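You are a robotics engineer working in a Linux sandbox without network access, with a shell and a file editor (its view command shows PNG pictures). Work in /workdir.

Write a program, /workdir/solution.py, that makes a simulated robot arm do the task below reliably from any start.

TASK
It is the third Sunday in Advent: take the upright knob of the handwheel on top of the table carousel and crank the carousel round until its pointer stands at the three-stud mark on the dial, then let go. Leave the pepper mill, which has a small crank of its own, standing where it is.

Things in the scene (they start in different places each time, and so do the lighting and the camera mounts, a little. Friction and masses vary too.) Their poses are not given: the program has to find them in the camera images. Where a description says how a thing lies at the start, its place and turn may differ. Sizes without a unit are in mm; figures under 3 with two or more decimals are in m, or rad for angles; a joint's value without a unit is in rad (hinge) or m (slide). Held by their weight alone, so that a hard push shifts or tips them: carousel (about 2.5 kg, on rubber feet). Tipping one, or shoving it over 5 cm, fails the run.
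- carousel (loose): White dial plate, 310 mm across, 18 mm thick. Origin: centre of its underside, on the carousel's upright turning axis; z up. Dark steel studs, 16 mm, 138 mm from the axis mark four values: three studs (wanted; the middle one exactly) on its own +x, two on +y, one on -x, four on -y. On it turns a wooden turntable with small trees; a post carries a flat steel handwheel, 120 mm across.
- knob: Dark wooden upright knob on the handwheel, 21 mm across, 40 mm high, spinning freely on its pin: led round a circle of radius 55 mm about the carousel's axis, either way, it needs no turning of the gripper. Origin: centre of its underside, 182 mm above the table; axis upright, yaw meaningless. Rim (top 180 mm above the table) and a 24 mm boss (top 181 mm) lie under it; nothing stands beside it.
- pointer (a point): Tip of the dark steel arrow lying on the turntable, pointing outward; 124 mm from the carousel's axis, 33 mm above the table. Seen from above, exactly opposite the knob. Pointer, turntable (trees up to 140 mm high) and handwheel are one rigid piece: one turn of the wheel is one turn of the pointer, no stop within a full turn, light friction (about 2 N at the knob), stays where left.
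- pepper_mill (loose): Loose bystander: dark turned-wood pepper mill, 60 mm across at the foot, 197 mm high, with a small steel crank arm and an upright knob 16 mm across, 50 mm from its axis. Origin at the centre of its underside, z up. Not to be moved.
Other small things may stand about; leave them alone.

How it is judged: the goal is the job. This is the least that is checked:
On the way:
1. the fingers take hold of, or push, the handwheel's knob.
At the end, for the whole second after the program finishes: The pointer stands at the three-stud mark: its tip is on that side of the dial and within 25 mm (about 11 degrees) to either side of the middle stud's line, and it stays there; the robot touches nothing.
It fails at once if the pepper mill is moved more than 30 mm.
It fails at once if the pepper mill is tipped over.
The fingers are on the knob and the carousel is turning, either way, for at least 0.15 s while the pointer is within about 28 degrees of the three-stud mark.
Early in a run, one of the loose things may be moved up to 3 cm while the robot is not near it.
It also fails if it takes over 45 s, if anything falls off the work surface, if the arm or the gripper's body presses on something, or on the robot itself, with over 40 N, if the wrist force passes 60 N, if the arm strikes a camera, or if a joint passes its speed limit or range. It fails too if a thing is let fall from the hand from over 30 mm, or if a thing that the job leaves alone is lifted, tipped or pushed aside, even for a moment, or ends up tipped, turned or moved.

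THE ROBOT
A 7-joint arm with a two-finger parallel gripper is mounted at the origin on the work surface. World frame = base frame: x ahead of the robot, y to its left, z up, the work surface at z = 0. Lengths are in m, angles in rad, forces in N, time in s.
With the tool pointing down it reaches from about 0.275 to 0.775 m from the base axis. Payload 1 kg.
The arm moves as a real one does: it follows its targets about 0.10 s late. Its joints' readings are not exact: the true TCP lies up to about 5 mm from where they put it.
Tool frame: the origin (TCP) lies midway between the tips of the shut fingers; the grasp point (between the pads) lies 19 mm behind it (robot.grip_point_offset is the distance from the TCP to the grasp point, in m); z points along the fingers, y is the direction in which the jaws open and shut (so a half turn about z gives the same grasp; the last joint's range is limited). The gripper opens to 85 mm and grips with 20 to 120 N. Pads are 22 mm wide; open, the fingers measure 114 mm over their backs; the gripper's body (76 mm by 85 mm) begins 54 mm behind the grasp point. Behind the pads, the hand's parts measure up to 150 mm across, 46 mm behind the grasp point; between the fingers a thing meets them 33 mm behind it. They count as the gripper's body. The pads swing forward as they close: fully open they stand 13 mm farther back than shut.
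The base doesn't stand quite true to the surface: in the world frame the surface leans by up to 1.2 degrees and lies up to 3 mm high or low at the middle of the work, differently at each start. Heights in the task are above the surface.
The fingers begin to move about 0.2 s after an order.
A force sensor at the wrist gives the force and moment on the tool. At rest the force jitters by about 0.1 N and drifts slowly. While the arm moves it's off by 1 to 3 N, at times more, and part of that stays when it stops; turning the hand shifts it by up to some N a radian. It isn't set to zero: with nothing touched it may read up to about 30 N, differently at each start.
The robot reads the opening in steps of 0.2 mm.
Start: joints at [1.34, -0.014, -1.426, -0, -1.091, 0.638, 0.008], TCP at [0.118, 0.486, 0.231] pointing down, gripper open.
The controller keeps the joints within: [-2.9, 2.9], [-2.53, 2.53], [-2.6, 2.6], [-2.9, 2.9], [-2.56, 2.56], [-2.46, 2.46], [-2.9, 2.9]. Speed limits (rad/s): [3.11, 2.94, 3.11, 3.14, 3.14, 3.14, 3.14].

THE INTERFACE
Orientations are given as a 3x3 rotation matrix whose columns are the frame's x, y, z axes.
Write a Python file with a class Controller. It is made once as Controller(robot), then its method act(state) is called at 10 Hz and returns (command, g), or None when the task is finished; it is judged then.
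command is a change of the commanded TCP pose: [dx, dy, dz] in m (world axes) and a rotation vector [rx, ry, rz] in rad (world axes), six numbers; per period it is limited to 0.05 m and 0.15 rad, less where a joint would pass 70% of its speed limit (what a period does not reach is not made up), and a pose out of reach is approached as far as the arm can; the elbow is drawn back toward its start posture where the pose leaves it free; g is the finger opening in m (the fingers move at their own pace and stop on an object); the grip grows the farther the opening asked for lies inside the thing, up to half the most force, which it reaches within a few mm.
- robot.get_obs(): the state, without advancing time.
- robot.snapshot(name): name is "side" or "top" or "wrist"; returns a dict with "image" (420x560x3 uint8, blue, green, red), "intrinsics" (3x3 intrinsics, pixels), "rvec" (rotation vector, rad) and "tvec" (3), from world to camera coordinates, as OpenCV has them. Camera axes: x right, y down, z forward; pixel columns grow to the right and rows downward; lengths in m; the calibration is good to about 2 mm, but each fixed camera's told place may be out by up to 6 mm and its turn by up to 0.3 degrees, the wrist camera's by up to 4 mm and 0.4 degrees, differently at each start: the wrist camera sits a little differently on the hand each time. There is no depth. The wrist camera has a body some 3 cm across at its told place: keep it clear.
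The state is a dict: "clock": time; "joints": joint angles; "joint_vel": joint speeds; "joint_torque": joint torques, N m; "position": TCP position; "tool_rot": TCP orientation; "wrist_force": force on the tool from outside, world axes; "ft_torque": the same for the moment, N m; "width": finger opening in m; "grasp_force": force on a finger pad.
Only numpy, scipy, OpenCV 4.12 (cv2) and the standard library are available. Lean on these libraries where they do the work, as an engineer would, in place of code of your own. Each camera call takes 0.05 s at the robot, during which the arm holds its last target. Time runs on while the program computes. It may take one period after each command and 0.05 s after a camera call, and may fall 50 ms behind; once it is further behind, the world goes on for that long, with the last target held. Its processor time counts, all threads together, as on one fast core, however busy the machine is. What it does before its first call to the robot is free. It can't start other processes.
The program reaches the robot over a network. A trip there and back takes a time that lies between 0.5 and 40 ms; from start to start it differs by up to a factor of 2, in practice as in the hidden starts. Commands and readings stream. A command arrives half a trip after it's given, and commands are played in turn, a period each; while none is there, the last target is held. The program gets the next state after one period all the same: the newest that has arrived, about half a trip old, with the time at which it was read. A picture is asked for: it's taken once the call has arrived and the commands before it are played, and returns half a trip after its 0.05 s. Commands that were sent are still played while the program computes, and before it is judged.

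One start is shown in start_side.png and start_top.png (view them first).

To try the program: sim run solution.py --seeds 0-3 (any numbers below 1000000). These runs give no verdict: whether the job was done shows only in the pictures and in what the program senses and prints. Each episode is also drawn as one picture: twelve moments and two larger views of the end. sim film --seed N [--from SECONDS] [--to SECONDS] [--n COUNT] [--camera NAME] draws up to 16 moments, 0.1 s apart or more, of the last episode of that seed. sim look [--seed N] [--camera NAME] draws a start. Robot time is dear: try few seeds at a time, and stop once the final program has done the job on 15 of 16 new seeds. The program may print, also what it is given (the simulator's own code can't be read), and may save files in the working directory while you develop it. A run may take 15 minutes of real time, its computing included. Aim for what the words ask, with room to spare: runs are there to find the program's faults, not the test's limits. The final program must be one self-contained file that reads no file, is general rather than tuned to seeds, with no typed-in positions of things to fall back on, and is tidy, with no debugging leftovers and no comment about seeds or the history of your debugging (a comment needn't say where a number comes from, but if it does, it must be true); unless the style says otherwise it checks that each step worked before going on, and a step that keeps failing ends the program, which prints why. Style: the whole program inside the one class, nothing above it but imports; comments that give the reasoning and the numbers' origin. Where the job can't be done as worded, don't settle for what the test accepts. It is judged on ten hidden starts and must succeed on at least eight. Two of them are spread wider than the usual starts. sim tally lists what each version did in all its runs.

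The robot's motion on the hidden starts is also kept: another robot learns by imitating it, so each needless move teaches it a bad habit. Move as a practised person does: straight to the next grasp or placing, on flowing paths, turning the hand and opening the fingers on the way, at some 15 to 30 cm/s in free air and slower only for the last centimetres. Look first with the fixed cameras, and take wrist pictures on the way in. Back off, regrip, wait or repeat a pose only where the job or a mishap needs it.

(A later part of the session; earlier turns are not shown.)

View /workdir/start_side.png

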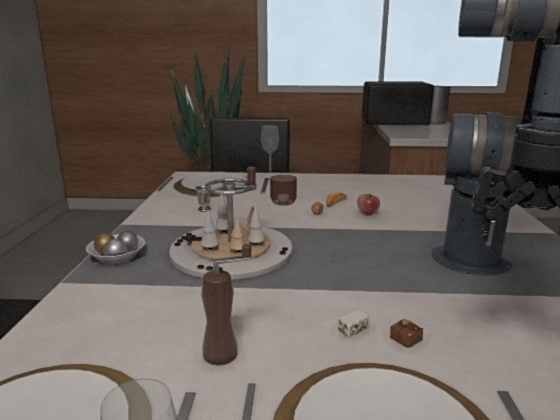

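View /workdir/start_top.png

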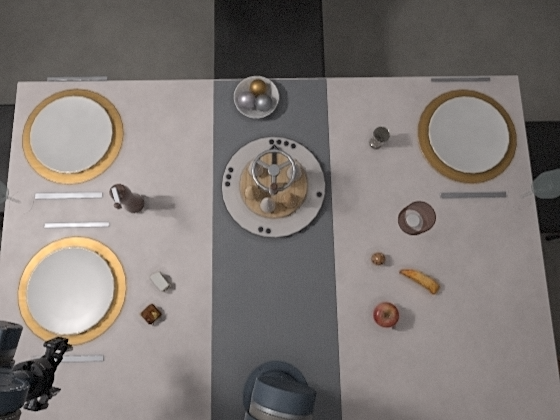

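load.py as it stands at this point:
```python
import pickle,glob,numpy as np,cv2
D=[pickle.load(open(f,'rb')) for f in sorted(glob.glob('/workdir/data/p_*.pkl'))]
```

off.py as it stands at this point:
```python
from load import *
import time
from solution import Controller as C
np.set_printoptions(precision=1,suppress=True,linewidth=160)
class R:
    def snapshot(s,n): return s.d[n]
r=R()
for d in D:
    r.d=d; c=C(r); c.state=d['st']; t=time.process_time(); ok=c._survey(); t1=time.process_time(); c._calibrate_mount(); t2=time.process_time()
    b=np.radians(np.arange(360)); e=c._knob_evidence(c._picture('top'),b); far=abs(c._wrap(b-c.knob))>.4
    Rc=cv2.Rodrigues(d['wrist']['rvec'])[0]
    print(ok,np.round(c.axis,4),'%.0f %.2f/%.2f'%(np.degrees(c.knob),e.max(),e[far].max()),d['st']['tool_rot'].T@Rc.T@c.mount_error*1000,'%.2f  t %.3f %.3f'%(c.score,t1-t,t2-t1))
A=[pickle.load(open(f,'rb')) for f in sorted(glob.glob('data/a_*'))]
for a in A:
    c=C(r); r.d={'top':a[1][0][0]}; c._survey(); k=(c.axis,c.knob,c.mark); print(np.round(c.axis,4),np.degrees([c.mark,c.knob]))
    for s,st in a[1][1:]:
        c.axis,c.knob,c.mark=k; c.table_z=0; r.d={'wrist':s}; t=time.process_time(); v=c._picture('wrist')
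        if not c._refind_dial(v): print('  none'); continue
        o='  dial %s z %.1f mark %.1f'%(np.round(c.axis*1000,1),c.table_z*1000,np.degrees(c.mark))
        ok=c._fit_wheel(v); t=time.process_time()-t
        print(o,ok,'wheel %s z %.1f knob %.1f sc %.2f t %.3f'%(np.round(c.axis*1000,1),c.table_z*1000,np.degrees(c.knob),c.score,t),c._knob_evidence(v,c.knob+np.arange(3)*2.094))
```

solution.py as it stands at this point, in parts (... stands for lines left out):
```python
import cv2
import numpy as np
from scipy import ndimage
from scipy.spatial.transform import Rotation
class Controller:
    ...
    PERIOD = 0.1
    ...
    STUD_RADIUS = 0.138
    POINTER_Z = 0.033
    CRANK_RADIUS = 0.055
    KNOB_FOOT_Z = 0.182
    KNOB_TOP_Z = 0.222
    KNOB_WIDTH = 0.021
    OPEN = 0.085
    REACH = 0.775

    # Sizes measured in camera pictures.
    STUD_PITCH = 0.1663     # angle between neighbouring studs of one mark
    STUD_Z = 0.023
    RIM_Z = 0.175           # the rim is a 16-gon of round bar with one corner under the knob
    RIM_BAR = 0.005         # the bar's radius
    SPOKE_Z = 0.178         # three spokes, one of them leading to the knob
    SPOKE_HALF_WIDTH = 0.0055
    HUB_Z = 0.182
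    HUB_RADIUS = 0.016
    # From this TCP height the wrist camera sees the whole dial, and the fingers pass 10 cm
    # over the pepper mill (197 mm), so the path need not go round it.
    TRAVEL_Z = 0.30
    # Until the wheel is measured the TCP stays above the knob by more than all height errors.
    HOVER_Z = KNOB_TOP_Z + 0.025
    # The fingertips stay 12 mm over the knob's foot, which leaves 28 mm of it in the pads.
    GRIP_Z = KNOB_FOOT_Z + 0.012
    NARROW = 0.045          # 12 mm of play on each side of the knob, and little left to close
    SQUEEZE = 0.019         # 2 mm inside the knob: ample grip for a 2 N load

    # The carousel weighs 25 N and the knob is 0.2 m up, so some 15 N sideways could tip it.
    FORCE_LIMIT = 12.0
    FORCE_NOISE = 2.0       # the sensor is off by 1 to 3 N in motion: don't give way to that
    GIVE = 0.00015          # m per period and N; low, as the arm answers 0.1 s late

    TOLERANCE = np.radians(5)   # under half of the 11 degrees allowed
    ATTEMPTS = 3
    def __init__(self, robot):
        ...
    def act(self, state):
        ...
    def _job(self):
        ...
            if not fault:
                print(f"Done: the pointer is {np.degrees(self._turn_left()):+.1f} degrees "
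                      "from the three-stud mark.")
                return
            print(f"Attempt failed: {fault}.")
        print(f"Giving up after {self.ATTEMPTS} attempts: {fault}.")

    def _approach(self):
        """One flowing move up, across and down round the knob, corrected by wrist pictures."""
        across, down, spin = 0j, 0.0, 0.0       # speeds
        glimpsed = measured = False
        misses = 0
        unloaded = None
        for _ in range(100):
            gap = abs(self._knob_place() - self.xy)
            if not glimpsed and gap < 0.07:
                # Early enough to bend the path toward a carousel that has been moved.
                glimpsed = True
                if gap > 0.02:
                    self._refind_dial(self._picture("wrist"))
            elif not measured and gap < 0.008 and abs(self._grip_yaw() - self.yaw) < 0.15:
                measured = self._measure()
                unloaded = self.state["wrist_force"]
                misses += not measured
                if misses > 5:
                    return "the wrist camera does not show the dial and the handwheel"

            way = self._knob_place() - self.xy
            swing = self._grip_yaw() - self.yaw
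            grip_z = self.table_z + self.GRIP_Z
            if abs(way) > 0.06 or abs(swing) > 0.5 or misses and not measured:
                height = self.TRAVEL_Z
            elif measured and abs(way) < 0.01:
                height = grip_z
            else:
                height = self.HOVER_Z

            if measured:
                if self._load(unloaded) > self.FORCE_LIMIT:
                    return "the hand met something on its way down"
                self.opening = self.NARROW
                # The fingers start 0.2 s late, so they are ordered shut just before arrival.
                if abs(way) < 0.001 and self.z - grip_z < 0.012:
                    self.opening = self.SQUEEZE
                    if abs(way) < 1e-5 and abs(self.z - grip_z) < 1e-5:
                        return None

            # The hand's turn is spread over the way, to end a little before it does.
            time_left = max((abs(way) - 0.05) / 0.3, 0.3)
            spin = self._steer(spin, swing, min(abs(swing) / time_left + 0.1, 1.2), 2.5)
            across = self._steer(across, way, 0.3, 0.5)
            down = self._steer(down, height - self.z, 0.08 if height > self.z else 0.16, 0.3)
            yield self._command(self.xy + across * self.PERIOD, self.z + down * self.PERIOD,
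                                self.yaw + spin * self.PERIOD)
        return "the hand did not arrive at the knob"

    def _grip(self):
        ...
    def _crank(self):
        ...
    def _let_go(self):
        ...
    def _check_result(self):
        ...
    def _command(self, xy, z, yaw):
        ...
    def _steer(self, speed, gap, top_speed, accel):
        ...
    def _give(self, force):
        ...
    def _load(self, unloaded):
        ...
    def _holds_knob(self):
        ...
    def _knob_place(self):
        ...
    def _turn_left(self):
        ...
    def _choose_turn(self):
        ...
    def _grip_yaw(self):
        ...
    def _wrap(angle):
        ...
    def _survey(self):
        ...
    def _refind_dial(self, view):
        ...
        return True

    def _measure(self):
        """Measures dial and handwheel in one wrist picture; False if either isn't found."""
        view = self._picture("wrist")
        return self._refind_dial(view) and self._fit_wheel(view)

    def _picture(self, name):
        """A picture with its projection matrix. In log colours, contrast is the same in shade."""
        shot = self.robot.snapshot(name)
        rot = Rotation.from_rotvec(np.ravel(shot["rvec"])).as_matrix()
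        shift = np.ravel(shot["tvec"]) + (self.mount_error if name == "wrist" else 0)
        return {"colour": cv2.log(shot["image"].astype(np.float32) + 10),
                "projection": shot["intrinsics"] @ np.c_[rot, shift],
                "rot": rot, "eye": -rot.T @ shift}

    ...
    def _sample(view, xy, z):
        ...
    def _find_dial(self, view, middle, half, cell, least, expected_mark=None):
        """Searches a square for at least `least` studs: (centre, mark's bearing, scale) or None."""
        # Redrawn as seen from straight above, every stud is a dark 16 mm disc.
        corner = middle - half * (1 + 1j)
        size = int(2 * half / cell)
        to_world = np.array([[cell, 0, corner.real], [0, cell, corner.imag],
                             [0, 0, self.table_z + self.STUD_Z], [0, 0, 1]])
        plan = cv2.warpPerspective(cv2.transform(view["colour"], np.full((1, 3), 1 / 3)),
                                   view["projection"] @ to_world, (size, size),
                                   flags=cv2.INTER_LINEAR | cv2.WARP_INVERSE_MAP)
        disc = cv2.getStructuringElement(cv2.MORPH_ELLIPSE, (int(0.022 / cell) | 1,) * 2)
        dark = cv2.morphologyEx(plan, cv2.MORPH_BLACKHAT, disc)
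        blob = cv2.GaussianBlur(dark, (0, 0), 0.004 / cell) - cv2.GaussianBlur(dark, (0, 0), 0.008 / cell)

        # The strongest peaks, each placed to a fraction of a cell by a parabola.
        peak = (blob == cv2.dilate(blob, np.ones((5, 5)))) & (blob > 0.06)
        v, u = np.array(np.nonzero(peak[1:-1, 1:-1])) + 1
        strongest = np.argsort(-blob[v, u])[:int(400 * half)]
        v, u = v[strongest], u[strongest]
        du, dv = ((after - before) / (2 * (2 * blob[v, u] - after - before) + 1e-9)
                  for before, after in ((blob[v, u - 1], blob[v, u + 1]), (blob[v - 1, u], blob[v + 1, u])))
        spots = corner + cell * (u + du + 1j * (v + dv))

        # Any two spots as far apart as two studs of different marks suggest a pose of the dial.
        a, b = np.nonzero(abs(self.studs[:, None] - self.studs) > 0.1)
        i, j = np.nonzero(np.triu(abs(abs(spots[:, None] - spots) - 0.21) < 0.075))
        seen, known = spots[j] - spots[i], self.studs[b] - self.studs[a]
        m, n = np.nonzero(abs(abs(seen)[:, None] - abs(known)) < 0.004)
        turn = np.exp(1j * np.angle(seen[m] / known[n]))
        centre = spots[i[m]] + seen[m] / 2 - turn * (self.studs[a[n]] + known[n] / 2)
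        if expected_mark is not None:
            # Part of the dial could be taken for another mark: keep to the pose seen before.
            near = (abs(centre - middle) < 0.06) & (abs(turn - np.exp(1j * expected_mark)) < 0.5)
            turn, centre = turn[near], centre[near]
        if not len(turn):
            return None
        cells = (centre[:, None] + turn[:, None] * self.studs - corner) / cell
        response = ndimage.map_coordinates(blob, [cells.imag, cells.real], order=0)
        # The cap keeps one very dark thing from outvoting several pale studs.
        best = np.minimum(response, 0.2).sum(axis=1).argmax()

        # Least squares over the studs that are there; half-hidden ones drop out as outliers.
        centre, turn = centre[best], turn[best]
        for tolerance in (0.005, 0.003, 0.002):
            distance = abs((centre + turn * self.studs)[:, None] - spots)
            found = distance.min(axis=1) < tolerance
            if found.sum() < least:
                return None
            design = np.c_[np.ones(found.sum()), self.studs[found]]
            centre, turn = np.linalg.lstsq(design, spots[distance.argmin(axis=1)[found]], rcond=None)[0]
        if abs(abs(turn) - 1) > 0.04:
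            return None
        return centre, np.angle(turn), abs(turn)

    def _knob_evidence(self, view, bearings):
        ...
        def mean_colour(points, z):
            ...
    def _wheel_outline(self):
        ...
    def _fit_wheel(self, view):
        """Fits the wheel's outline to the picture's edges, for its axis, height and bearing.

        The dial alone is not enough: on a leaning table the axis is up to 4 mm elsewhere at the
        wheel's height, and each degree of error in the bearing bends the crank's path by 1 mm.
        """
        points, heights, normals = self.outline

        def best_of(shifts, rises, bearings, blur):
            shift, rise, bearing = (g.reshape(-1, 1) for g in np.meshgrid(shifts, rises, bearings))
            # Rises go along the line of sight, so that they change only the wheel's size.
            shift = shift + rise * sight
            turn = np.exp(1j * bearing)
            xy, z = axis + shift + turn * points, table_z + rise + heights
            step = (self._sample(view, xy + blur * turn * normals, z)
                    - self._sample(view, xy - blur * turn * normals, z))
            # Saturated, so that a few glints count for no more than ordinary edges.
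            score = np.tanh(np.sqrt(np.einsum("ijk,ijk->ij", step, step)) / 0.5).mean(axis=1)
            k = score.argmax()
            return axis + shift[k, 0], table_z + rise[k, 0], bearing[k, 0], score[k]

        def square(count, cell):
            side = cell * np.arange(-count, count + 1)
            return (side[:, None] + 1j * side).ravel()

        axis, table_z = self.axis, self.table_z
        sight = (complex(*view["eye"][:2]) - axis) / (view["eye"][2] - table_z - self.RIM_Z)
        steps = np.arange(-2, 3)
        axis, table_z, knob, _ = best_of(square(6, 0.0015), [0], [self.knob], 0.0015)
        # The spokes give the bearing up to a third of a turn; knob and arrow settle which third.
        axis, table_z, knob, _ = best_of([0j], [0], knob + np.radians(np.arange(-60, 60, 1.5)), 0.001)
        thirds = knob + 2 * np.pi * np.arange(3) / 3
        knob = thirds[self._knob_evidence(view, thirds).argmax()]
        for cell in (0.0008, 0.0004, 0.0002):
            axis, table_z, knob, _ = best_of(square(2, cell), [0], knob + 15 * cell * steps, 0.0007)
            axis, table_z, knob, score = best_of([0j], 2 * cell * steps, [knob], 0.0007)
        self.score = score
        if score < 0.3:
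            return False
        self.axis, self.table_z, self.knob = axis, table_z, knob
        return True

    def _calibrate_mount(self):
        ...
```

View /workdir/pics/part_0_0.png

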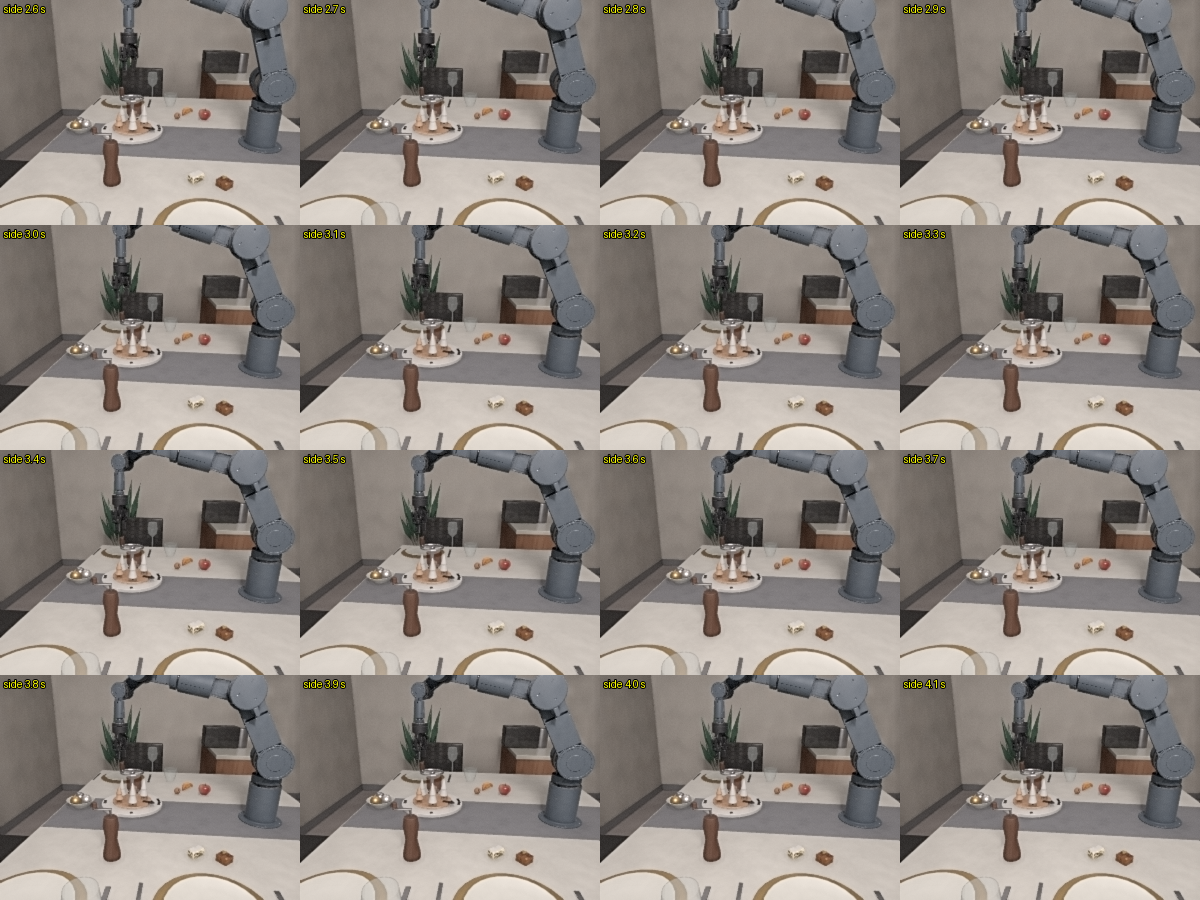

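```bash
cd /workdir; cat > dbg.py <<'E'
from load import *
import solution,re
src=open('solution.py').read().replace("        # Any two spots","        self.dbg=(plan,blob,u,v)\n        # Any two spots").replace("            if found.sum() < least:","            print(tolerance,found.sum(),(distance.min(axis=1)*1000).round(1),abs(turn))\n            if found.sum() < least:")
exec(src); C=Controller
class R:
    def snapshot(s,n): return s.d[n]
r=R()
A=[pickle.load(open(f,'rb')) for f in sorted(glob.glob('data/a_*'))]
T=[]
for a in A[:2]:
    c=C(r); r.d={'top':a[1][0][0]}; c._survey(); r.d={'wrist':a[1][4][0]}; print(c._refind_dial(c._picture('wrist')))
    plan,blob,u,v=c.dbg
    im=cv2.cvtColor(cv2.resize(np.exp(plan).clip(0,255).astype('u1'),None,fx=4,fy=4),cv2.COLOR_GRAY2BGR)
    for x,y in zip(u,v): cv2.circle(im,(int(x*4+2),int(y*4+2)),3,(0,0,255),-1)
    T.append(im)
cv2.imwrite('z.png',np.hstack(T))
E
python3 dbg.py
```

View /workdir/z.png

```text
0.005 10 [0.5 0.6 0.6 0.4 0.6 2.1 1.7 2.4 1.5 1.1] 1.0
0.003 10 [0.6 0.8 0.6 0.5 1.  0.4 0.5 0.9 0.1 0.3] 1.0015074865536227
0.002 10 [0.6 0.8 0.6 0.5 1.  0.4 0.5 0.9 0.1 0.3] 1.0015074865536227
0.005 4 [ 0.8  0.5  0.6 64.3 63.8  6.3  5.8  5.9 23.6  0.8] 1.0
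False
0.005 10 [0.2 0.4 0.3 0.2 0.4 0.6 0.6 0.6 0.3 0.3] 1.0
0.003 10 [0.2 0.4 0.4 0.2 0.2 0.7 0.5 0.4 0.2 0.2] 1.000207635167875
0.002 10 [0.2 0.4 0.4 0.2 0.2 0.7 0.5 0.4 0.2 0.2] 1.000207635167875
0.005 4 [ 2.   2.   0.8  5.6  5.8 11.   6.8  6.2  8.1  0.8] 1.0
False
```

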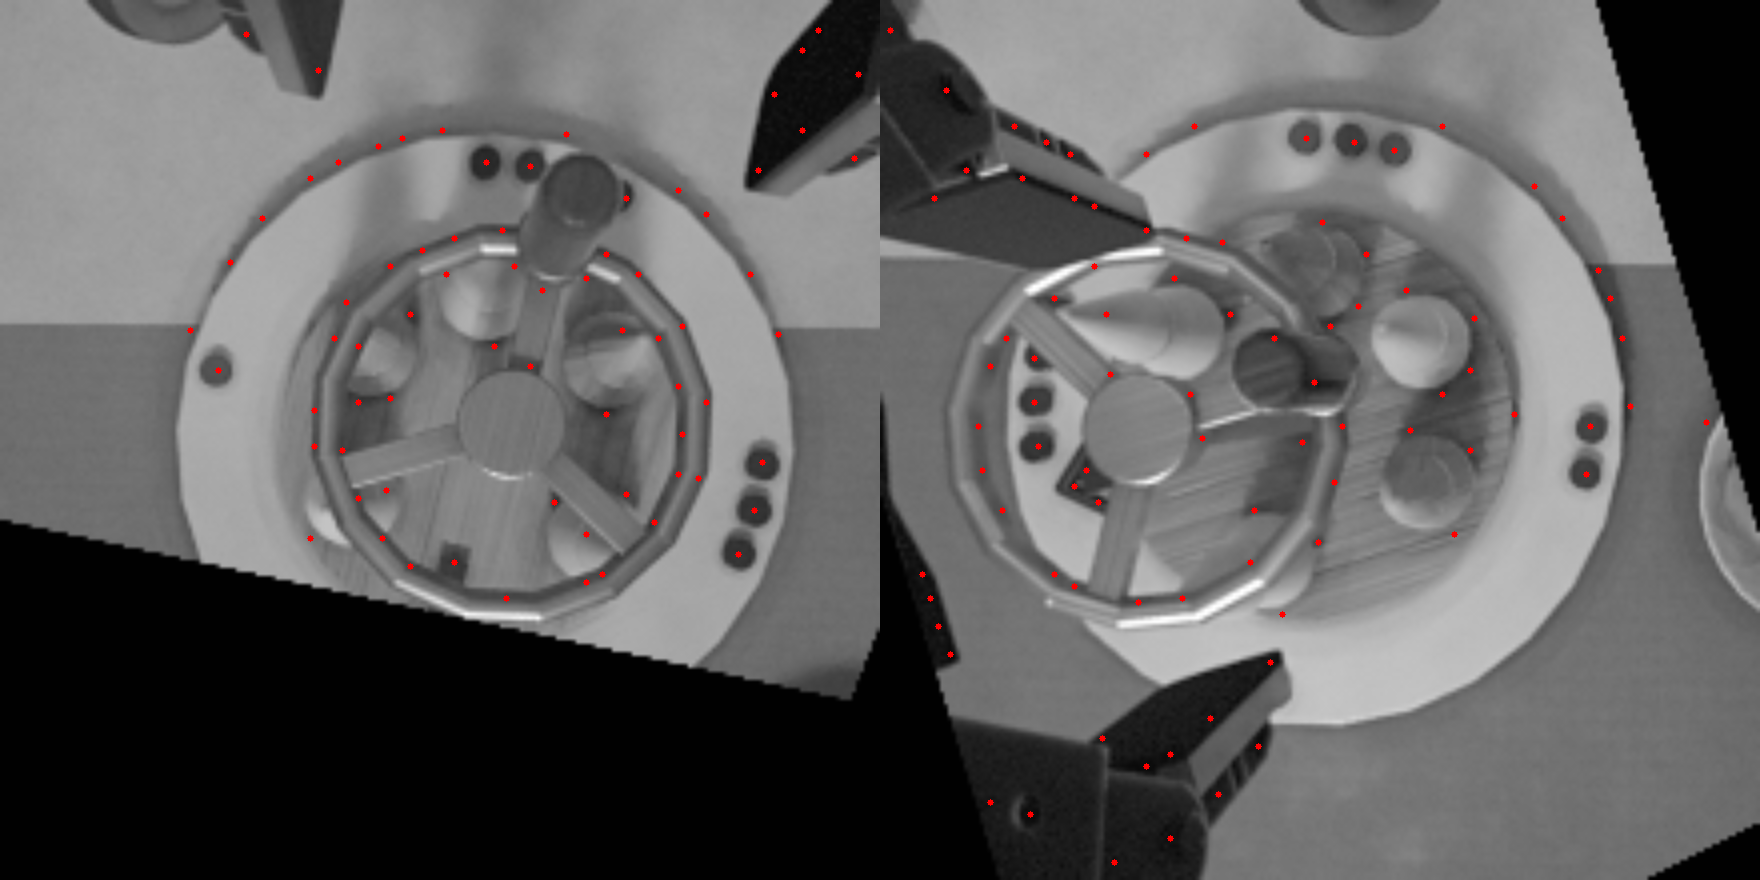

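```bash
cd /workdir; python3 - <<'E'
s=open('solution.py').read()
old=s[s.index("        cells = (centre[:, None]"):s.index("        # Least squares over")]
s=s.replace(old,'''        # Each spot votes for studs within a few mm of it. The cap keeps one very dark thing
        # from outvoting several pale studs.
        votes = np.zeros_like(blob)
        votes[v, u] = np.minimum(blob[v, u], 0.25)
        votes = cv2.GaussianBlur(votes, (0, 0), 0.0025 / cell)
        cells = (centre[:, None] + turn[:, None] * self.studs - corner) / cell
        best = ndimage.map_coordinates(votes, [cells.imag, cells.real], order=1).sum(axis=1).argmax()

''')
old=s[s.index("    def _approach"):s.index("            # The hand's turn is spread")]
s=s.replace(old,'''    def _approach(self):
        """One flowing move up, across and down round the knob, corrected by wrist pictures."""
        across, down, spin = 0j, 0.0, 0.0       # speeds
        glimpsed = measured = confirmed = lost = False
        misses = 0
        unloaded = None
        for _ in range(80):
            gap = abs(self._knob_place() - self.xy)
            if not glimpsed and gap < 0.07:
                # Early enough to bend the path toward a carousel that has been moved.
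                glimpsed = True
                if gap > 0.02:
                    self._refind_dial(self._picture("wrist"))
            elif not measured and gap < 0.008 and abs(self._grip_yaw() - self.yaw) < 0.15:
                measured = self._measure()
                lost = not measured
                misses += lost
                if misses > 8:
                    return "the wrist camera does not show the dial and the handwheel"
                unloaded = self.state["wrist_force"]
            elif measured and not confirmed and self.z < self.table_z + self.GRIP_Z + 0.03:
                # The last chance to notice a late nudge. The fingers need 0.6 s from the order
                # to the knob, as long as the hand needs for these last 3 cm.
                measured = confirmed = self._still_in_place()
                if confirmed:
                    self.opening = self.SQUEEZE

            way = self._knob_place() - self.xy
            swing = self._grip_yaw() - self.yaw
            if abs(way) > 0.06 or abs(swing) > 0.5 or lost:
                height = self.TRAVEL_Z
            elif measured and abs(way) < 0.01:
                height = self.table_z + self.GRIP_Z
            else:
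                height = self.HOVER_Z
            if confirmed and max(abs(way), abs(height - self.z)) < 1e-5:
                return None
            if measured and self._load(unloaded) > self.FORCE_LIMIT:
                return "the hand met something on its way down"

''')
s=s.replace('''    NARROW = 0.045          # 12 mm of play on each side of the knob, and little left to close
''','')
s=s.replace('''    def _picture(self''','''    def _still_in_place(self):
        """Checks from close up that the knob is where it was measured; if not, follows it."""
        before, place = (self.axis, self.table_z, self.mark, self.knob), self._knob_place()
        view = self._picture("wrist")
        self._refind_dial(view)     # may fail: this low, few studs are in view
        if not self._fit_wheel(view) or abs(self._knob_place() - place) > 0.004:
            return False
        # The earlier picture showed more of the carousel, so its measurement stands.
        self.axis, self.table_z, self.mark, self.knob = before
        return True

    def _picture(self''')
s=s.replace('''        # The spokes give the bearing up to a third of a turn; knob and arrow settle which third.
''','''        # The spokes give the bearing up to a third of a turn. It takes clear evidence of knob and
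        # arrow (they score about 1) to overturn the third believed so far.
''')
s=s.replace("self._knob_evidence(view, thirds).argmax()","(self._knob_evidence(view, thirds) + [0.6, 0, 0]).argmax()")
s=s.replace("STUD_Z = 0.023","STUD_Z = 0.022")
open('solution.py','w').write(s)
E
cat > wrap.txt <<'E'

import pickle, time
Base=Controller
class Controller(Base):
    def __init__(s,r):
        s.log=[]; s.pics=[]; s.phase=''
        class R:
            def snapshot(_,n):
                p=r.snapshot(n); s.pics.append((n,p,s.state)); return p
        super().__init__(R())
    def act(s,st):
        o=super().act(st)
        s.log.append((st,o,s.phase,s.axis,s.knob,s.xy,s.z))
        if o is None:
            s.summary()
            pickle.dump((s.log,s.pics),open('/workdir/data/r_%d.pkl'%time.time_ns(),'wb'))
        return o
    def summary(s):
        L=[l for l in s.log if l[2]=='crank']
        if L:
            F=np.array([l[0]['wrist_force']-L[0][0]['wrist_force'] for l in L]); u=np.array([complex(*l[0]['position'][:2])-l[3] for l in L]); u/=abs(u)
            f=(F[:,0]+1j*F[:,1])/u
            print('crank: turn %.0f rad %.1f..%.1f tan %.1f..%.1f z %.1f..%.1f gave %.1f %.1f grip %.0f w %.1f'%(np.degrees(L[-1][4]-L[0][4]),f.real.min(),f.real.max(),f.imag.min(),f.imag.max(),F[:,2].min(),F[:,2].max(),abs(L[-1][3]-L[0][3])*1e3,(L[-1][6]-L[0][6])*1e3,L[-1][0]['grasp_force'],L[-1][0]['width']*1e3))
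    def show(s,n,ok):
        print('t%.2f z%.3f %s %s (%.1f,%.1f) z %.1f mark %.1f knob %.1f sc %.2f'%(s.state['clock'],s.state['position'][2],n,ok,s.axis.real*1e3,s.axis.imag*1e3,s.table_z*1e3,np.degrees(s.mark),np.degrees(s.knob)%360,getattr(s,'score',0))); return ok
    def _survey(s): return s.show('top',super()._survey())
    def _refind_dial(s,v): return s.show(' dial',super()._refind_dial(v))
    def _fit_wheel(s,v): return s.show('wheel',super()._fit_wheel(v))
    def _approach(s): s.phase='app'; return (yield from super()._approach())
    def _grip(s): s.phase='grip'; return (yield from super()._grip())
    def _crank(s): s.phase='crank'; return (yield from super()._crank())
    def _let_go(s): s.phase='go'; return (yield from super()._let_go())
E
cat > tr.py <<'E'
import pickle,glob,sys,numpy as np
np.set_printoptions(precision=1,suppress=True,linewidth=160,floatmode='fixed')
log,pics=pickle.load(open(sorted(glob.glob('data/r_*'))[int(sys.argv[1])],'rb'))
pp=None
for st,o,ph,ax,kn,xy,z in log:
    p=st['position']; u=complex(*p[:2])-ax; F=st['wrist_force']-log[0][0]['wrist_force']; f=complex(*F[:2])/u*abs(u)
    print('%.2f %5s'%(st['clock'],ph),p*1e3,'cmd',o and o[0][[0,1,2,5]]*1e3,'r %.1f ang %.1f/%.1f dz %.1f'%(abs(u)*1e3,np.degrees(np.angle(u))%360,np.degrees(kn)%360,(p[2]-z)*1e3),'F',np.array([f.real,f.imag,F[2]]),'w %.1f g %.0f'%(st['width']*1e3,st['grasp_force']))
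E
python3 off.py | tail -24; cat solution.py wrap.txt > dev.py; sim run dev.py --seeds 0-1; python3 tr.py -1
```

```text
(0.6507-0.1161j) [ 14. 283.]
  dial (671.8-118.6j) z -2.3 mark 14.2 False wheel (671.8-118.6j) z -2.3 knob 283.2 sc 0.28 t 0.009 [ 1.2  0.2 -0.2]
  dial (671.2-116.8j) z 4.3 mark 14.5 True wheel (667.7-116.4j) z 5.5 knob 282.9 sc 0.62 t 0.009 [ 1.9  0.1 -0.3]
  dial (671.8-116.9j) z 3.5 mark 14.3 True wheel (667.5-116.9j) z 5.5 knob 283.5 sc 0.66 t 0.008 [ 1.4 -0.2  0.3]
  dial (671.7-116.8j) z 3.8 mark 14.3 True wheel (667.6-117j) z 5.4 knob 283.7 sc 0.66 t 0.008 [ 1.  -0.2  0.2]
  dial (671.8-116.8j) z 3.8 mark 14.3 True wheel (667.9-116.9j) z 5.4 knob 283.8 sc 0.68 t 0.008 [ 0.4 -0.1  0.3]
(0.6072-0.0831j) [-83.4 343. ]
  dial (601.5-80.2j) z 1.6 mark -82.6 False wheel (601.5-80.2j) z 1.6 knob 343.7 sc 0.26 t 0.008 [ 1.2 -0.1  0.2]
  dial (600.6-79.1j) z 3.0 mark -82.3 True wheel (600.1-81.8j) z 4.6 knob 344.5 sc 0.66 t 0.008 [ 1.3 -0.  -0. ]
  dial (600.8-79.7j) z 0.0 mark -82.5 True wheel (599.7-81.7j) z 4.0 knob 342.8 sc 0.60 t 0.008 [ 1.1  0.1 -0.1]
  dial (603.5-96.7j) z 3.0 mark -82.4 True wheel (603.1-99j) z 4.6 knob 342.9 sc 0.63 t 0.010 [ 1.   0.1 -0. ]
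  dial (603.7-96.9j) z 3.5 mark -82.4 True wheel (602.9-98.9j) z 4.7 knob 343.6 sc 0.61 t 0.009 [-0.4  0.1 -0. ]
(0.5542+0.2303j) [76.9 31. ]
  dial (557.1+227j) z -5.6 mark 78.0 True wheel (561.5+227.4j) z -0.4 knob 34.6 sc 0.53 t 0.008 [1.1 0.  0. ]
  dial (580.2+217.8j) z -3.0 mark 77.8 True wheel (584.7+217.7j) z -1.0 knob 34.1 sc 0.54 t 0.009 [ 0.7  0.  -0. ]
  dial (580.3+218j) z -0.7 mark 77.8 True wheel (585+218.7j) z 2.1 knob 34.6 sc 0.59 t 0.008 [ 0.8 -0.3  0.1]
  dial (580.3+218j) z -0.6 mark 77.7 True wheel (585+218.4j) z 2.6 knob 34.0 sc 0.55 t 0.008 [ 0.6 -0.2  0.2]
  dial (580.5+217.7j) z -0.6 mark 77.9 True wheel (585.1+218.4j) z 1.8 knob 33.4 sc 0.55 t 0.008 [ 0.6 -0.1  0.1]
(0.5569+0.0445j) [-70.4 309. ]
  dial (562.7+56.5j) z -0.9 mark -70.1 True wheel (562.4+54.5j) z -0.1 knob 333.9 sc 0.30 t 0.009 [0.1 0.2 0. ]
  dial (563.1+58.3j) z 0.1 mark -69.9 True wheel (562.5+56.3j) z 4.9 knob 309.9 sc 0.56 t 0.007 [ 2.  -0.  -0.1]
  dial (562.4+59.1j) z -1.7 mark -69.9 True wheel (562.4+57.2j) z 3.1 knob 308.5 sc 0.59 t 0.008 [ 1.4 -0.1 -0. ]
  dial (562.1+59.6j) z -1.9 mark -70.0 True wheel (561.7+57.6j) z 1.7 knob 308.4 sc 0.65 t 0.009 [ 0.3  0.4 -0. ]
  dial (562.5+59.6j) z -2.1 mark -70.0 True wheel (559.8+59.2j) z -1.7 knob 308.5 sc 0.60 t 0.008 [-0.1  0.   0.2]
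seed 0: ran (11.61 s)
  peaks (forces smoothed over 0.04 s; joint_speed as a share of its limit): {'wrist_N': 24.86, 'joint_speed': 0.34}
  printed:
    t0.00 z0.231 top True (607.2,-83.1) z 0.0 mark -83.4 knob 343.0 sc 0.00
    t2.80 z0.305  dial True (601.9,-78.1) z 0.7 mark -82.2 knob 344.1 sc 0.71
    t3.15 z0.296  dial True (605.4,-95.9) z -2.1 mark -82.4 knob 343.9 sc 0.71
    t3.15 z0.296 wheel True (604.5,-98.0) z 0.3 mark -82.4 knob 342.4 sc 0.56
    t3.71 z0.231  dial True (605.4,-96.0) z -1.4 mark -82.6 knob 342.2 sc 0.56
    t3.71 z0.231 wheel True (604.7,-98.4) z 1.8 mark -82.6 knob 342.7 sc 0.61
    Attempt failed: the wheel resists too much.
    t6.76 z0.291  dial True (604.7,-96.3) z 0.6 mark -82.4 knob 16.8 sc 0.61
    t6.76 z0.291 wheel True (604.5,-98.5) z 2.6 mark -82.4 knob 18.1 sc 0.63
    t7.21 z0.237  dial True (604.7,-96.7) z 2.1 mark -82.5 knob 18.1 sc 0.63
    t7.21 z0.237 wheel True (605.1,-98.9) z 2.5 mark -82.5 knob 16.7 sc 0.61
    t10.26 z0.303  dial True (604.7,-96.2) z 1.4 mark -82.4 knob 97.6 sc 0.61
    t10.26 z0.303 wheel True (604.6,-97.8) z 3.0 mark -82.4 knob 93.7 sc 0.65
    Done: the pointer is +3.8 degrees from the three-stud mark.
    crank: turn 113 rad -6.0..1.4 tan -4.6..0.0 z -3.0..4.3 gave 1.1 0.1 grip 37 w 19.8
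seed 1: ran (10.82 s)
  peaks (forces smoothed over 0.04 s; joint_speed as a share of its limit): {'wrist_N': 9.91, 'joint_speed': 0.26}
  printed:
    t0.00 z0.231 top True (554.2,230.3) z 0.0 mark 76.9 knob 31.0 sc 0.00
    t1.90 z0.305  dial True (559.5,226.4) z -5.8 mark 77.7 knob 31.9 sc 0.63
    t2.36 z0.295  dial True (582.5,216.4) z -3.3 mark 77.7 knob 31.9 sc 0.63
    t2.36 z0.295 wheel True (587.1,216.9) z -0.1 mark 77.7 knob 34.1 sc 0.56
    t2.91 z0.232  dial True (582.7,216.6) z -4.3 mark 77.6 knob 33.9 sc 0.56
    t2.91 z0.232 wheel True (584.7,215.9) z -3.1 mark 77.6 knob 35.5 sc 0.54
    Attempt failed: the wheel resists too much.
    t5.76 z0.267  dial True (582.7,216.5) z -1.9 mark 77.7 knob 11.1 sc 0.54
    t5.76 z0.267 wheel True (586.9,216.7) z 0.5 mark 77.7 knob 10.9 sc 0.59
    t6.11 z0.228  dial True (582.7,217.0) z -4.3 mark 77.5 knob 10.8 sc 0.59
    t6.11 z0.228 wheel True (586.0,216.5) z -1.1 mark 77.5 knob 11.8 sc 0.57
    t9.46 z0.303  dial True (582.0,216.7) z -2.4 mark 77.6 knob 257.6 sc 0.57
    t9.46 z0.303 wheel True (586.3,217.3) z -3.2 mark 77.6 knob 259.6 sc 0.53
    Done: the pointer is -2.0 degrees from the three-stud mark.
    crank: turn -134 rad -10.5..3.7 tan -0.3..4.8 z -9.5..0.4 gave 1.5 -0.4 grip 35 w 19.7
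seed 0 drawn, picture: /workdir/pics/film_22_0.png
seed 1 drawn, picture: /workdir/pics/film_22_1.png
2 run
0.00   app [118.2 485.5 230.7] cmd [  3.4  -3.7   3.0 -25.0] r 750.0 ang 130.7/343.0 dz -3.0 F [0.0 0.0 0.0] w 85.3 g 0
0.20   app [118.3 485.4 230.8] cmd [  6.8  -7.3   6.0 -50.0] r 749.8 ang 130.7/343.0 dz -8.9 F [ 1.0  0.1 -0.2] w 85.3 g 0
0.30   app [121.5 483.1 233.9] cmd [ 10.2 -11.0   8.0 -73.7] r 746.0 ang 130.6/343.0 dz -13.9 F [ 1.3 -0.0  0.0] w 85.3 g 0
0.40   app [128.9 476.0 241.5] cmd [ 13.6 -14.7   8.0 -71.9] r 735.8 ang 130.5/343.0 dz -14.2 F [1.6 1.2 0.6] w 85.0 g 0
0.50   app [139.9 466.0 251.3] cmd [ 17.0 -18.3   8.0 -70.6] r 721.1 ang 130.4/343.0 dz -12.4 F [ 1.0 -0.1  0.9] w 85.0 g 0
0.60   app [153.9 451.4 259.8] cmd [ 20.4 -22.0   8.0 -69.7] r 700.8 ang 130.3/343.0 dz -11.9 F [ 1.5  1.2 -0.1] w 85.0 g 0
0.70   app [171.2 432.7 267.7] cmd [ 20.4 -22.0   8.0 -69.2] r 675.4 ang 130.2/343.0 dz -12.0 F [1.4 1.3 0.2] w 85.0 g 0
0.80   app [191.4 410.9 275.7] cmd [ 20.4 -22.0   8.0 -68.7] r 645.8 ang 130.1/343.0 dz -12.0 F [ 1.0  0.5 -1.5] w 85.0 g 0
0.90   app [212.1 388.6 283.8] cmd [ 20.4 -22.0   7.2 -68.2] r 615.3 ang 130.0/343.0 dz -11.1 F [-0.3  1.9 -0.7] w 85.0 g 0
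1.00   app [232.7 366.4 291.9] cmd [ 20.4 -22.0   4.2 -67.7] r 585.1 ang 129.8/343.0 dz -7.3 F [-0.1 -0.8 -1.1] w 85.0 g 0
1.10   app [253.2 344.2 298.4] cmd [ 20.4 -22.0   0.9 -67.1] r 554.9 ang 129.6/343.0 dz -1.6 F [-0.4 -0.2 -0.3] w 85.0 g 0
1.20   app [273.9 322.2 302.7] cmd [ 20.4 -22.0   0.0 -66.5] r 524.8 ang 129.4/343.0 dz 2.7 F [ 0.2 -2.4 -0.4] w 85.0 g 0
1.30   app [294.6 300.3 304.5] cmd [ 20.4 -22.0   0.0 -65.9] r 494.7 ang 129.2/343.0 dz 4.5 F [ 0.9  1.8 -0.4] w 85.0 g 0
1.40   app [314.9 277.9 304.4] cmd [ 20.4 -22.0   0.0 -65.2] r 464.5 ang 129.0/343.0 dz 4.4 F [ 1.6 -1.8 -1.0] w 85.0 g 0
1.50   app [333.7 254.4 304.2] cmd [ 20.4 -22.0   0.0 -64.4] r 434.4 ang 129.0/343.0 dz 4.2 F [ 0.4 -1.8  0.1] w 85.0 g 0
1.60   app [352.1 231.0 303.3] cmd [ 20.4 -22.0   0.0 -63.6] r 404.7 ang 129.1/343.0 dz 3.3 F [ 0.8 -1.0  0.9] w 85.0 g 0
1.70   app [372.5 209.2 303.3] cmd [ 20.4 -22.0   0.0 -62.7] r 374.9 ang 128.8/343.0 dz 3.3 F [-0.1 -0.4 -0.2] w 85.0 g 0
1.80   app [392.9 187.3 303.5] cmd [ 20.4 -22.0   0.0 -61.8] r 345.1 ang 128.4/343.0 dz 3.5 F [ 1.5  0.3 -0.6] w 85.0 g 0
1.90   app [413.3 165.4 303.6] cmd [ 20.4 -22.0   0.0 -60.7] r 315.2 ang 128.0/343.0 dz 3.6 F [-1.3 -0.5  0.1] w 85.0 g 0
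2.00   app [433.6 143.5 303.7] cmd [ 20.4 -22.0   0.0 -59.5] r 285.5 ang 127.5/343.0 dz 3.7 F [-0.9 -0.2  0.6] w 85.0 g 0
2.10   app [453.9 121.5 303.8] cmd [ 20.4 -22.0   0.0 -58.2] r 255.7 ang 126.8/343.0 dz 3.8 F [-0.1  0.1  1.7] w 85.0 g 0
2.20   app [474.3  99.6 303.9] cmd [ 20.4 -22.0   0.0 -56.6] r 226.0 ang 126.0/343.0 dz 3.9 F [-0.2  2.0  0.4] w 85.0 g 0
2.30   app [494.6  77.7 304.0] cmd [ 20.4 -22.0   0.0 -54.8] r 196.3 ang 125.0/343.0 dz 4.0 F [ 0.8 -1.1  1.5] w 85.0 g 0
2.40   app [514.9  55.8 304.2] cmd [ 20.4 -22.0   0.0 -52.5] r 166.8 ang 123.6/343.0 dz 4.2 F [-1.0  0.1 -1.3] w 85.0 g 0
2.50   app [535.3  33.9 304.3] cmd [ 20.4 -22.0   0.0 -49.5] r 137.3 ang 121.6/343.0 dz 4.3 F [-0.2  0.9 -0.8] w 85.0 g 0
2.60   app [555.7  11.9 304.5] cmd [ 20.4 -22.0   0.0 -38.3] r 108.1 ang 118.4/343.0 dz 4.5 F [-1.7  1.4 -0.2] w 85.0 g 0
2.70   app [576.1 -10.0 304.7] cmd [ 19.0 -20.5   0.0 -25.5] r 79.5 ang 113.0/343.0 dz 4.7 F [ 0.8 -0.5 -1.4] w 85.0 g 0
2.80   app [596.3 -31.8 304.8] cmd [ 14.6 -15.5  -3.0  -1.2] r 46.6 ang 96.8/344.1 dz 7.8 F [-0.7 -1.8 -2.1] w 85.0 g 0
2.95   app [618.3 -55.2 303.7] cmd [ 11.2 -11.9  -6.0   0.0] r 28.2 ang 54.2/344.1 dz 12.7 F [ 0.4 -0.9  0.7] w 85.0 g 0
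3.05   app [629.6 -67.1 301.5] cmd [ 7.8 -8.3 -9.0  0.0] r 29.9 ang 21.6/344.1 dz 19.5 F [-0.8 -1.6  1.9] w 85.0 g 0
3.15   app [641.5 -79.1 295.9] cmd [  4.8 -12.3 -12.0 -20.2] r 41.5 ang 27.1/342.4 dz 25.9 F [ 0.7 -1.2  0.1] w 85.0 g 0
3.31   app [650.0 -89.7 283.0] cmd [  1.5  -9.7 -10.3 -10.5] r 46.2 ang 10.3/342.4 dz 23.4 F [ 1.0 -1.1 -0.3] w 85.0 g 0
3.41   app [653.9 -98.9 275.2] cmd [  0.8  -4.7 -13.3   0.0] r 49.3 ang 358.9/342.4 dz 28.9 F [-0.6 -1.0  1.2] w 85.0 g 0
3.51   app [ 657.2 -109.4  263.9] cmd [  0.0   0.0 -16.0   0.0] r 53.9 ang 347.7/342.4 dz 33.6 F [ 1.6 -0.4 -0.5] w 85.0 g 0
3.61   app [ 657.4 -114.7  248.2] cmd [  0.0   0.0 -13.3   0.0] r 55.5 ang 342.4/342.4 dz 31.2 F [ 0.5 -0.3 -1.8] w 85.0 g 0
3.71   app [ 656.6 -115.0  230.7] cmd [  0.0   0.0 -10.3   0.0] r 54.7 ang 341.9/342.4 dz 23.9 F [ 0.9 -1.9 -0.1] w 85.0 g 0
3.86   app [ 655.2 -114.7  214.2] cmd [ 0.0  0.0 -7.3  0.0] r 53.3 ang 341.7/342.4 dz 14.8 F [ 0.5 -0.4 -0.2] w 85.0 g 0
3.96   app [ 657.4 -115.1  208.5] cmd [ 0.0  0.0 -4.3  0.0] r 55.6 ang 342.0/342.4 dz 13.3 F [ 0.3  0.1 -0.0] w 85.0 g 0
4.06   app [ 657.0 -115.0  200.9] cmd [ 0.0  0.0 -0.9  0.0] r 55.2 ang 342.0/342.4 dz 6.6 F [ 0.9 -0.8  0.8] w 72.9 g 0
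4.16  grip [ 656.4 -115.0  195.5] cmd [0.0 0.0 0.0 0.0] r 54.6 ang 341.9/342.4 dz 1.3 F [ 1.1 -1.6 -0.7] w 58.7 g 0
4.26  grip [ 656.5 -115.0  194.4] cmd [0.0 0.0 0.0 0.0] r 54.7 ang 341.9/342.4 dz 0.1 F [ 0.9 -0.6  0.3] w 43.5 g 0
4.36  grip [ 656.7 -115.0  194.5] cmd [0.0 0.0 0.0 0.0] r 54.9 ang 341.9/342.4 dz 0.2 F [ 0.6 -0.4 -0.2] w 27.8 g 0
4.46 crank [ 656.9 -114.9  194.5] cmd [0.6 2.1 0.0 0.0] r 55.0 ang 342.0/344.7 dz 0.3 F [-0.5 -1.6  6.0] w 19.8 g 38
4.56 crank [ 656.9 -114.7  194.6] cmd [1.0 4.3 0.0 0.0] r 55.0 ang 342.3/349.3 dz 0.3 F [ 0.3 -2.0  6.2] w 19.8 g 38
4.66 crank [ 657.5 -112.7  194.6] cmd [0.8 6.5 0.0 0.0] r 54.9 ang 344.5/356.1 dz 0.3 F [ 0.8 -3.3  5.2] w 19.8 g 38
4.76 crank [ 658.4 -108.4  194.7] cmd [-0.1  8.8  0.0  0.0] r 54.9 ang 349.0/5.3 dz 0.4 F [ 0.6 -3.9  5.4] w 19.8 g 38
4.86 crank [ 659.4 -101.9  194.7] cmd [-2.3 10.8  0.1  0.0] r 55.2 ang 355.9/16.8 dz 0.3 F [-4.3 -4.1  8.6] w 19.8 g 38
4.96    go [659.4 -93.3 194.5] cmd [0.0 0.0 0.0 0.0] r 55.2 ang 4.8/16.8 dz 0.1 F [-11.5  -4.2  25.5] w 19.8 g 40
5.06    go [657.7 -84.3 194.6] cmd [0.0 0.0 0.0 0.0] r 55.1 ang 14.3/16.8 dz 0.3 F [-11.1  -1.9  22.1] w 19.8 g 40
5.16    go [657.0 -82.1 194.7] cmd [0.0 0.0 0.0 0.0] r 55.0 ang 16.7/16.8 dz 0.3 F [-11.2  -1.9  20.8] w 19.8 g 39
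5.26    go [658.8 -82.2 193.6] cmd [0.0 0.0 5.0 0.0] r 56.7 ang 16.1/16.8 dz -5.8 F [ 0.1 -1.2 -0.4] w 33.1 g 0
5.36    go [658.5 -82.2 193.2] cmd [ 0.0  0.0 10.0  0.0] r 56.5 ang 16.2/16.8 dz -16.1 F [ 0.3 -0.7  0.3] w 48.0 g 0
5.46    go [656.0 -81.9 194.3] cmd [ 0.0  0.0 15.0  0.0] r 54.2 ang 17.3/16.8 dz -30.1 F [-0.6 -0.7 -0.5] w 62.7 g 0
5.56    go [655.0 -81.7 204.2] cmd [ 0.0  0.0 20.0  0.0] r 53.3 ang 17.7/16.8 dz -40.1 F [ 0.5 -0.6  0.5] w 76.6 g 0
5.66    go [656.4 -81.9 223.1] cmd [ 0.0  0.0 20.0  0.0] r 54.5 ang 17.1/16.8 dz -41.2 F [ 0.8 -0.2  0.3] w 84.9 g 0
5.76    go [657.5 -82.0 244.9] cmd [ 0.0  0.0 16.5  0.0] r 55.5 ang 16.7/16.8 dz -36.0 F [ 0.1 -2.5  0.4] w 85.0 g 0
5.86    go [658.0 -82.1 266.9] cmd [ 0.0  0.0 11.5  0.0] r 56.0 ang 16.4/16.8 dz -25.6 F [-0.1 -1.9  0.1] w 85.0 g 0
5.96    go [657.9 -82.1 286.3] cmd [0.0 0.0 6.5 0.0] r 55.9 ang 16.5/16.8 dz -12.7 F [ 1.5 -0.8  1.2] w 85.0 g 0
6.06    go [657.1 -82.0 298.9] cmd [0.0 0.0 1.0 0.0] r 55.1 ang 16.8/16.8 dz -1.1 F [ 0.7 -0.7  0.8] w 85.0 g 0
6.16   app [656.8 -82.0 302.9] cmd [ 0.0  0.0  0.0 25.0] r 54.9 ang 16.9/16.8 dz 2.9 F [ 0.0 -0.7  0.6] w 85.0 g 0
6.26   app [656.7 -81.8 301.8] cmd [ 0.0  0.0  0.0 50.0] r 54.8 ang 17.1/16.8 dz 1.8 F [-0.6 -1.0  0.0] w 85.0 g 0
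6.36   app [657.0 -81.7 301.3] cmd [ 0.0  0.0  0.0 75.0] r 55.1 ang 17.2/16.8 dz 1.3 F [ 0.1 -0.9 -0.2] w 85.0 g 0
6.46   app [657.1 -81.6 301.4] cmd [  0.0   0.0  -3.0 100.0] r 55.3 ang 17.1/16.8 dz 4.4 F [ 0.0 -0.9 -0.5] w 85.0 g 0
6.56   app [657.4 -81.7 301.5] cmd [  0.0   0.0  -6.0 120.0] r 55.5 ang 17.0/16.8 dz 10.5 F [-1.8 -1.6  0.0] w 85.0 g 0
6.66   app [656.9 -81.7 299.0] cmd [ 0.0  0.0 -9.0 86.7] r 55.1 ang 17.2/16.8 dz 17.0 F [ 2.0 -1.3  0.5] w 85.0 g 0
6.76   app [657.1 -81.6 291.0] cmd [ -0.2   0.7 -12.0  65.8] r 55.2 ang 17.7/18.1 dz 21.0 F [ 0.0 -1.2  1.0] w 85.0 g 0
6.91   app [656.5 -81.5 277.4] cmd [  0.0   0.0 -15.0  43.9] r 54.6 ang 18.1/18.1 dz 22.4 F [-0.6  0.3  1.3] w 85.0 g 0
7.01   app [657.5 -81.1 267.8] cmd [  0.0   0.0 -16.0  29.3] r 55.7 ang 18.1/18.1 dz 28.8 F [ 0.0 -0.6  1.5] w 85.0 g 0
7.11   app [657.0 -80.9 253.1] cmd [  0.0   0.0 -14.5  19.5] r 55.3 ang 18.5/18.1 dz 28.6 F [0.3 0.5 1.2] w 85.0 g 0
7.21   app [656.2 -80.8 236.6] cmd [  0.0   0.0 -11.5   9.0] r 54.6 ang 18.9/18.1 dz 23.6 F [-0.0  0.1  0.5] w 85.0 g 0
7.36   app [655.5 -80.7 219.5] cmd [ 0.0  0.0 -8.5  0.0] r 53.9 ang 19.2/18.1 dz 15.1 F [ 0.3 -0.5  0.4] w 85.0 g 0
7.46   app [657.4 -81.0 213.1] cmd [ 0.0  0.0 -5.5  0.0] r 55.6 ang 18.3/18.1 dz 14.2 F [0.6 0.6 0.4] w 85.0 g 0
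7.56   app [656.9 -80.9 205.1] cmd [ 0.0  0.0 -2.3  0.0] r 55.2 ang 18.6/18.1 dz 8.5 F [ 0.8 -0.0 -0.6] w 72.9 g 0
7.66  grip [656.4 -80.8 199.4] cmd [0.0 0.0 0.0 0.0] r 54.8 ang 18.8/18.1 dz 2.8 F [-0.2 -0.5 -0.4] w 58.7 g 0
7.76  grip [656.6 -80.8 197.6] cmd [0.0 0.0 0.0 0.0] r 55.0 ang 18.7/18.1 dz 1.0 F [ 0.3 -0.1 -0.0] w 43.5 g 0
7.86  grip [657.0 -80.9 197.5] cmd [0.0 0.0 0.0 0.0] r 55.3 ang 18.6/18.1 dz 0.9 F [ 0.5 -0.4  0.3] w 27.8 g 0
7.96 crank [657.4 -80.9 197.8] cmd [-0.7  2.1  0.0  0.0] r 55.7 ang 18.3/20.4 dz 1.2 F [-3.6 -2.3 10.3] w 19.8 g 37
8.06 crank [657.4 -81.0 197.9] cmd [-1.7  4.1 -0.8  0.0] r 55.7 ang 18.3/25.0 dz 2.1 F [-3.3 -1.1  3.0] w 19.8 g 37
8.16 crank [657.0 -79.7 197.8] cmd [-3.1  5.8 -0.2  0.0] r 55.7 ang 19.7/31.9 dz 2.3 F [-5.3 -3.0  6.6] w 19.8 g 37
8.26 crank [655.4 -75.8 197.8] cmd [-5.2  7.1 -0.1  0.0] r 55.7 ang 24.0/41.1 dz 2.3 F [-5.2 -3.9  7.9] w 19.8 g 37
8.36 crank [652.3 -70.0 197.8] cmd [-8.2  7.4  0.0  0.0] r 55.8 ang 30.8/52.5 dz 2.3 F [-7.5 -4.6  9.0] w 19.8 g 37
8.46 crank [647.2 -63.1 198.0] cmd [-9.5  5.6  0.0  0.0] r 55.9 ang 39.6/64.0 dz 2.5 F [-7.5 -3.0  9.5] w 19.8 g 37
8.56 crank [639.7 -56.0 198.0] cmd [-10.3   3.7  -0.0   0.0] r 55.7 ang 50.3/75.3 dz 2.5 F [-7.3 -3.9  8.1] w 19.8 g 37
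8.66 crank [630.7 -50.2 198.0] cmd [-8.6  1.4 -0.3  0.0] r 55.6 ang 61.4/84.3 dz 2.9 F [-7.3 -4.3  6.0] w 19.8 g 37
8.76 crank [621.2 -46.4 198.0] cmd [-6.5  0.3 -0.2  0.0] r 55.3 ang 71.9/91.1 dz 3.1 F [-3.3 -4.1  6.8] w 19.8 g 37
8.86 crank [612.8 -44.7 198.0] cmd [-4.3 -0.2 -0.4  0.0] r 55.0 ang 80.8/95.5 dz 3.5 F [-3.0 -1.6  5.5] w 19.8 g 37
8.96 crank [606.6 -44.2 198.0] cmd [-2.0 -0.2 -0.1  0.0] r 54.8 ang 87.3/97.6 dz 3.6 F [-4.4 -1.7  7.6] w 19.8 g 37
9.06    go [602.8 -44.1 198.0] cmd [0.0 0.0 0.0 0.0] r 54.9 ang 91.3/97.6 dz 3.6 F [-8.3 -1.4  8.4] w 19.8 g 37
9.16    go [601.0 -44.2 197.9] cmd [0.0 0.0 0.0 0.0] r 54.9 ang 93.2/97.6 dz 3.5 F [-8.7 -2.0  8.4] w 19.8 g 37
9.26    go [600.8 -44.2 198.0] cmd [0.0 0.0 0.0 0.0] r 54.9 ang 93.3/97.6 dz 3.6 F [-8.8 -1.8  9.5] w 19.8 g 37
9.36    go [599.2 -44.0 197.2] cmd [0.0 0.0 5.0 0.0] r 55.2 ang 95.0/97.6 dz -2.2 F [-0.3 -0.5  0.0] w 33.1 g 0
9.46    go [598.3 -43.9 196.9] cmd [ 0.0  0.0 10.0  0.0] r 55.3 ang 96.0/97.6 dz -12.5 F [-0.5 -0.4  0.2] w 48.0 g 0
9.56    go [595.6 -43.8 198.0] cmd [ 0.0  0.0 15.0  0.0] r 55.9 ang 98.7/97.6 dz -26.4 F [-0.5 -0.6 -1.1] w 62.7 g 0
9.66    go [594.9 -43.7 207.2] cmd [ 0.0  0.0 20.0  0.0] r 56.0 ang 99.4/97.6 dz -37.2 F [-1.5 -1.1  0.0] w 76.6 g 0
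9.76    go [596.0 -43.8 223.6] cmd [ 0.0  0.0 20.0  0.0] r 55.7 ang 98.2/97.6 dz -40.8 F [-0.5 -1.3 -0.3] w 84.9 g 0
9.86    go [597.0 -43.9 244.2] cmd [ 0.0  0.0 16.5  0.0] r 55.5 ang 97.3/97.6 dz -36.8 F [-0.9  0.5 -0.1] w 85.0 g 0
9.96    go [597.6 -43.9 264.9] cmd [ 0.0  0.0 11.5  0.0] r 55.4 ang 96.6/97.6 dz -27.6 F [ 0.4  1.0 -1.3] w 85.0 g 0
10.06    go [598.1 -43.9 283.1] cmd [0.0 0.0 6.5 0.0] r 55.4 ang 96.1/97.6 dz -15.9 F [ 1.3 -0.7  0.3] w 85.0 g 0
10.16    go [598.0 -43.9 296.3] cmd [0.0 0.0 1.0 0.0] r 55.4 ang 96.2/97.6 dz -3.7 F [ 1.0  0.1 -0.8] w 85.0 g 0
10.26    go [597.7 -43.9 303.0] cmd None r 54.4 ang 97.2/93.7 dz 3.0 F [0.0 0.4 0.1] w 85.0 g 0
```

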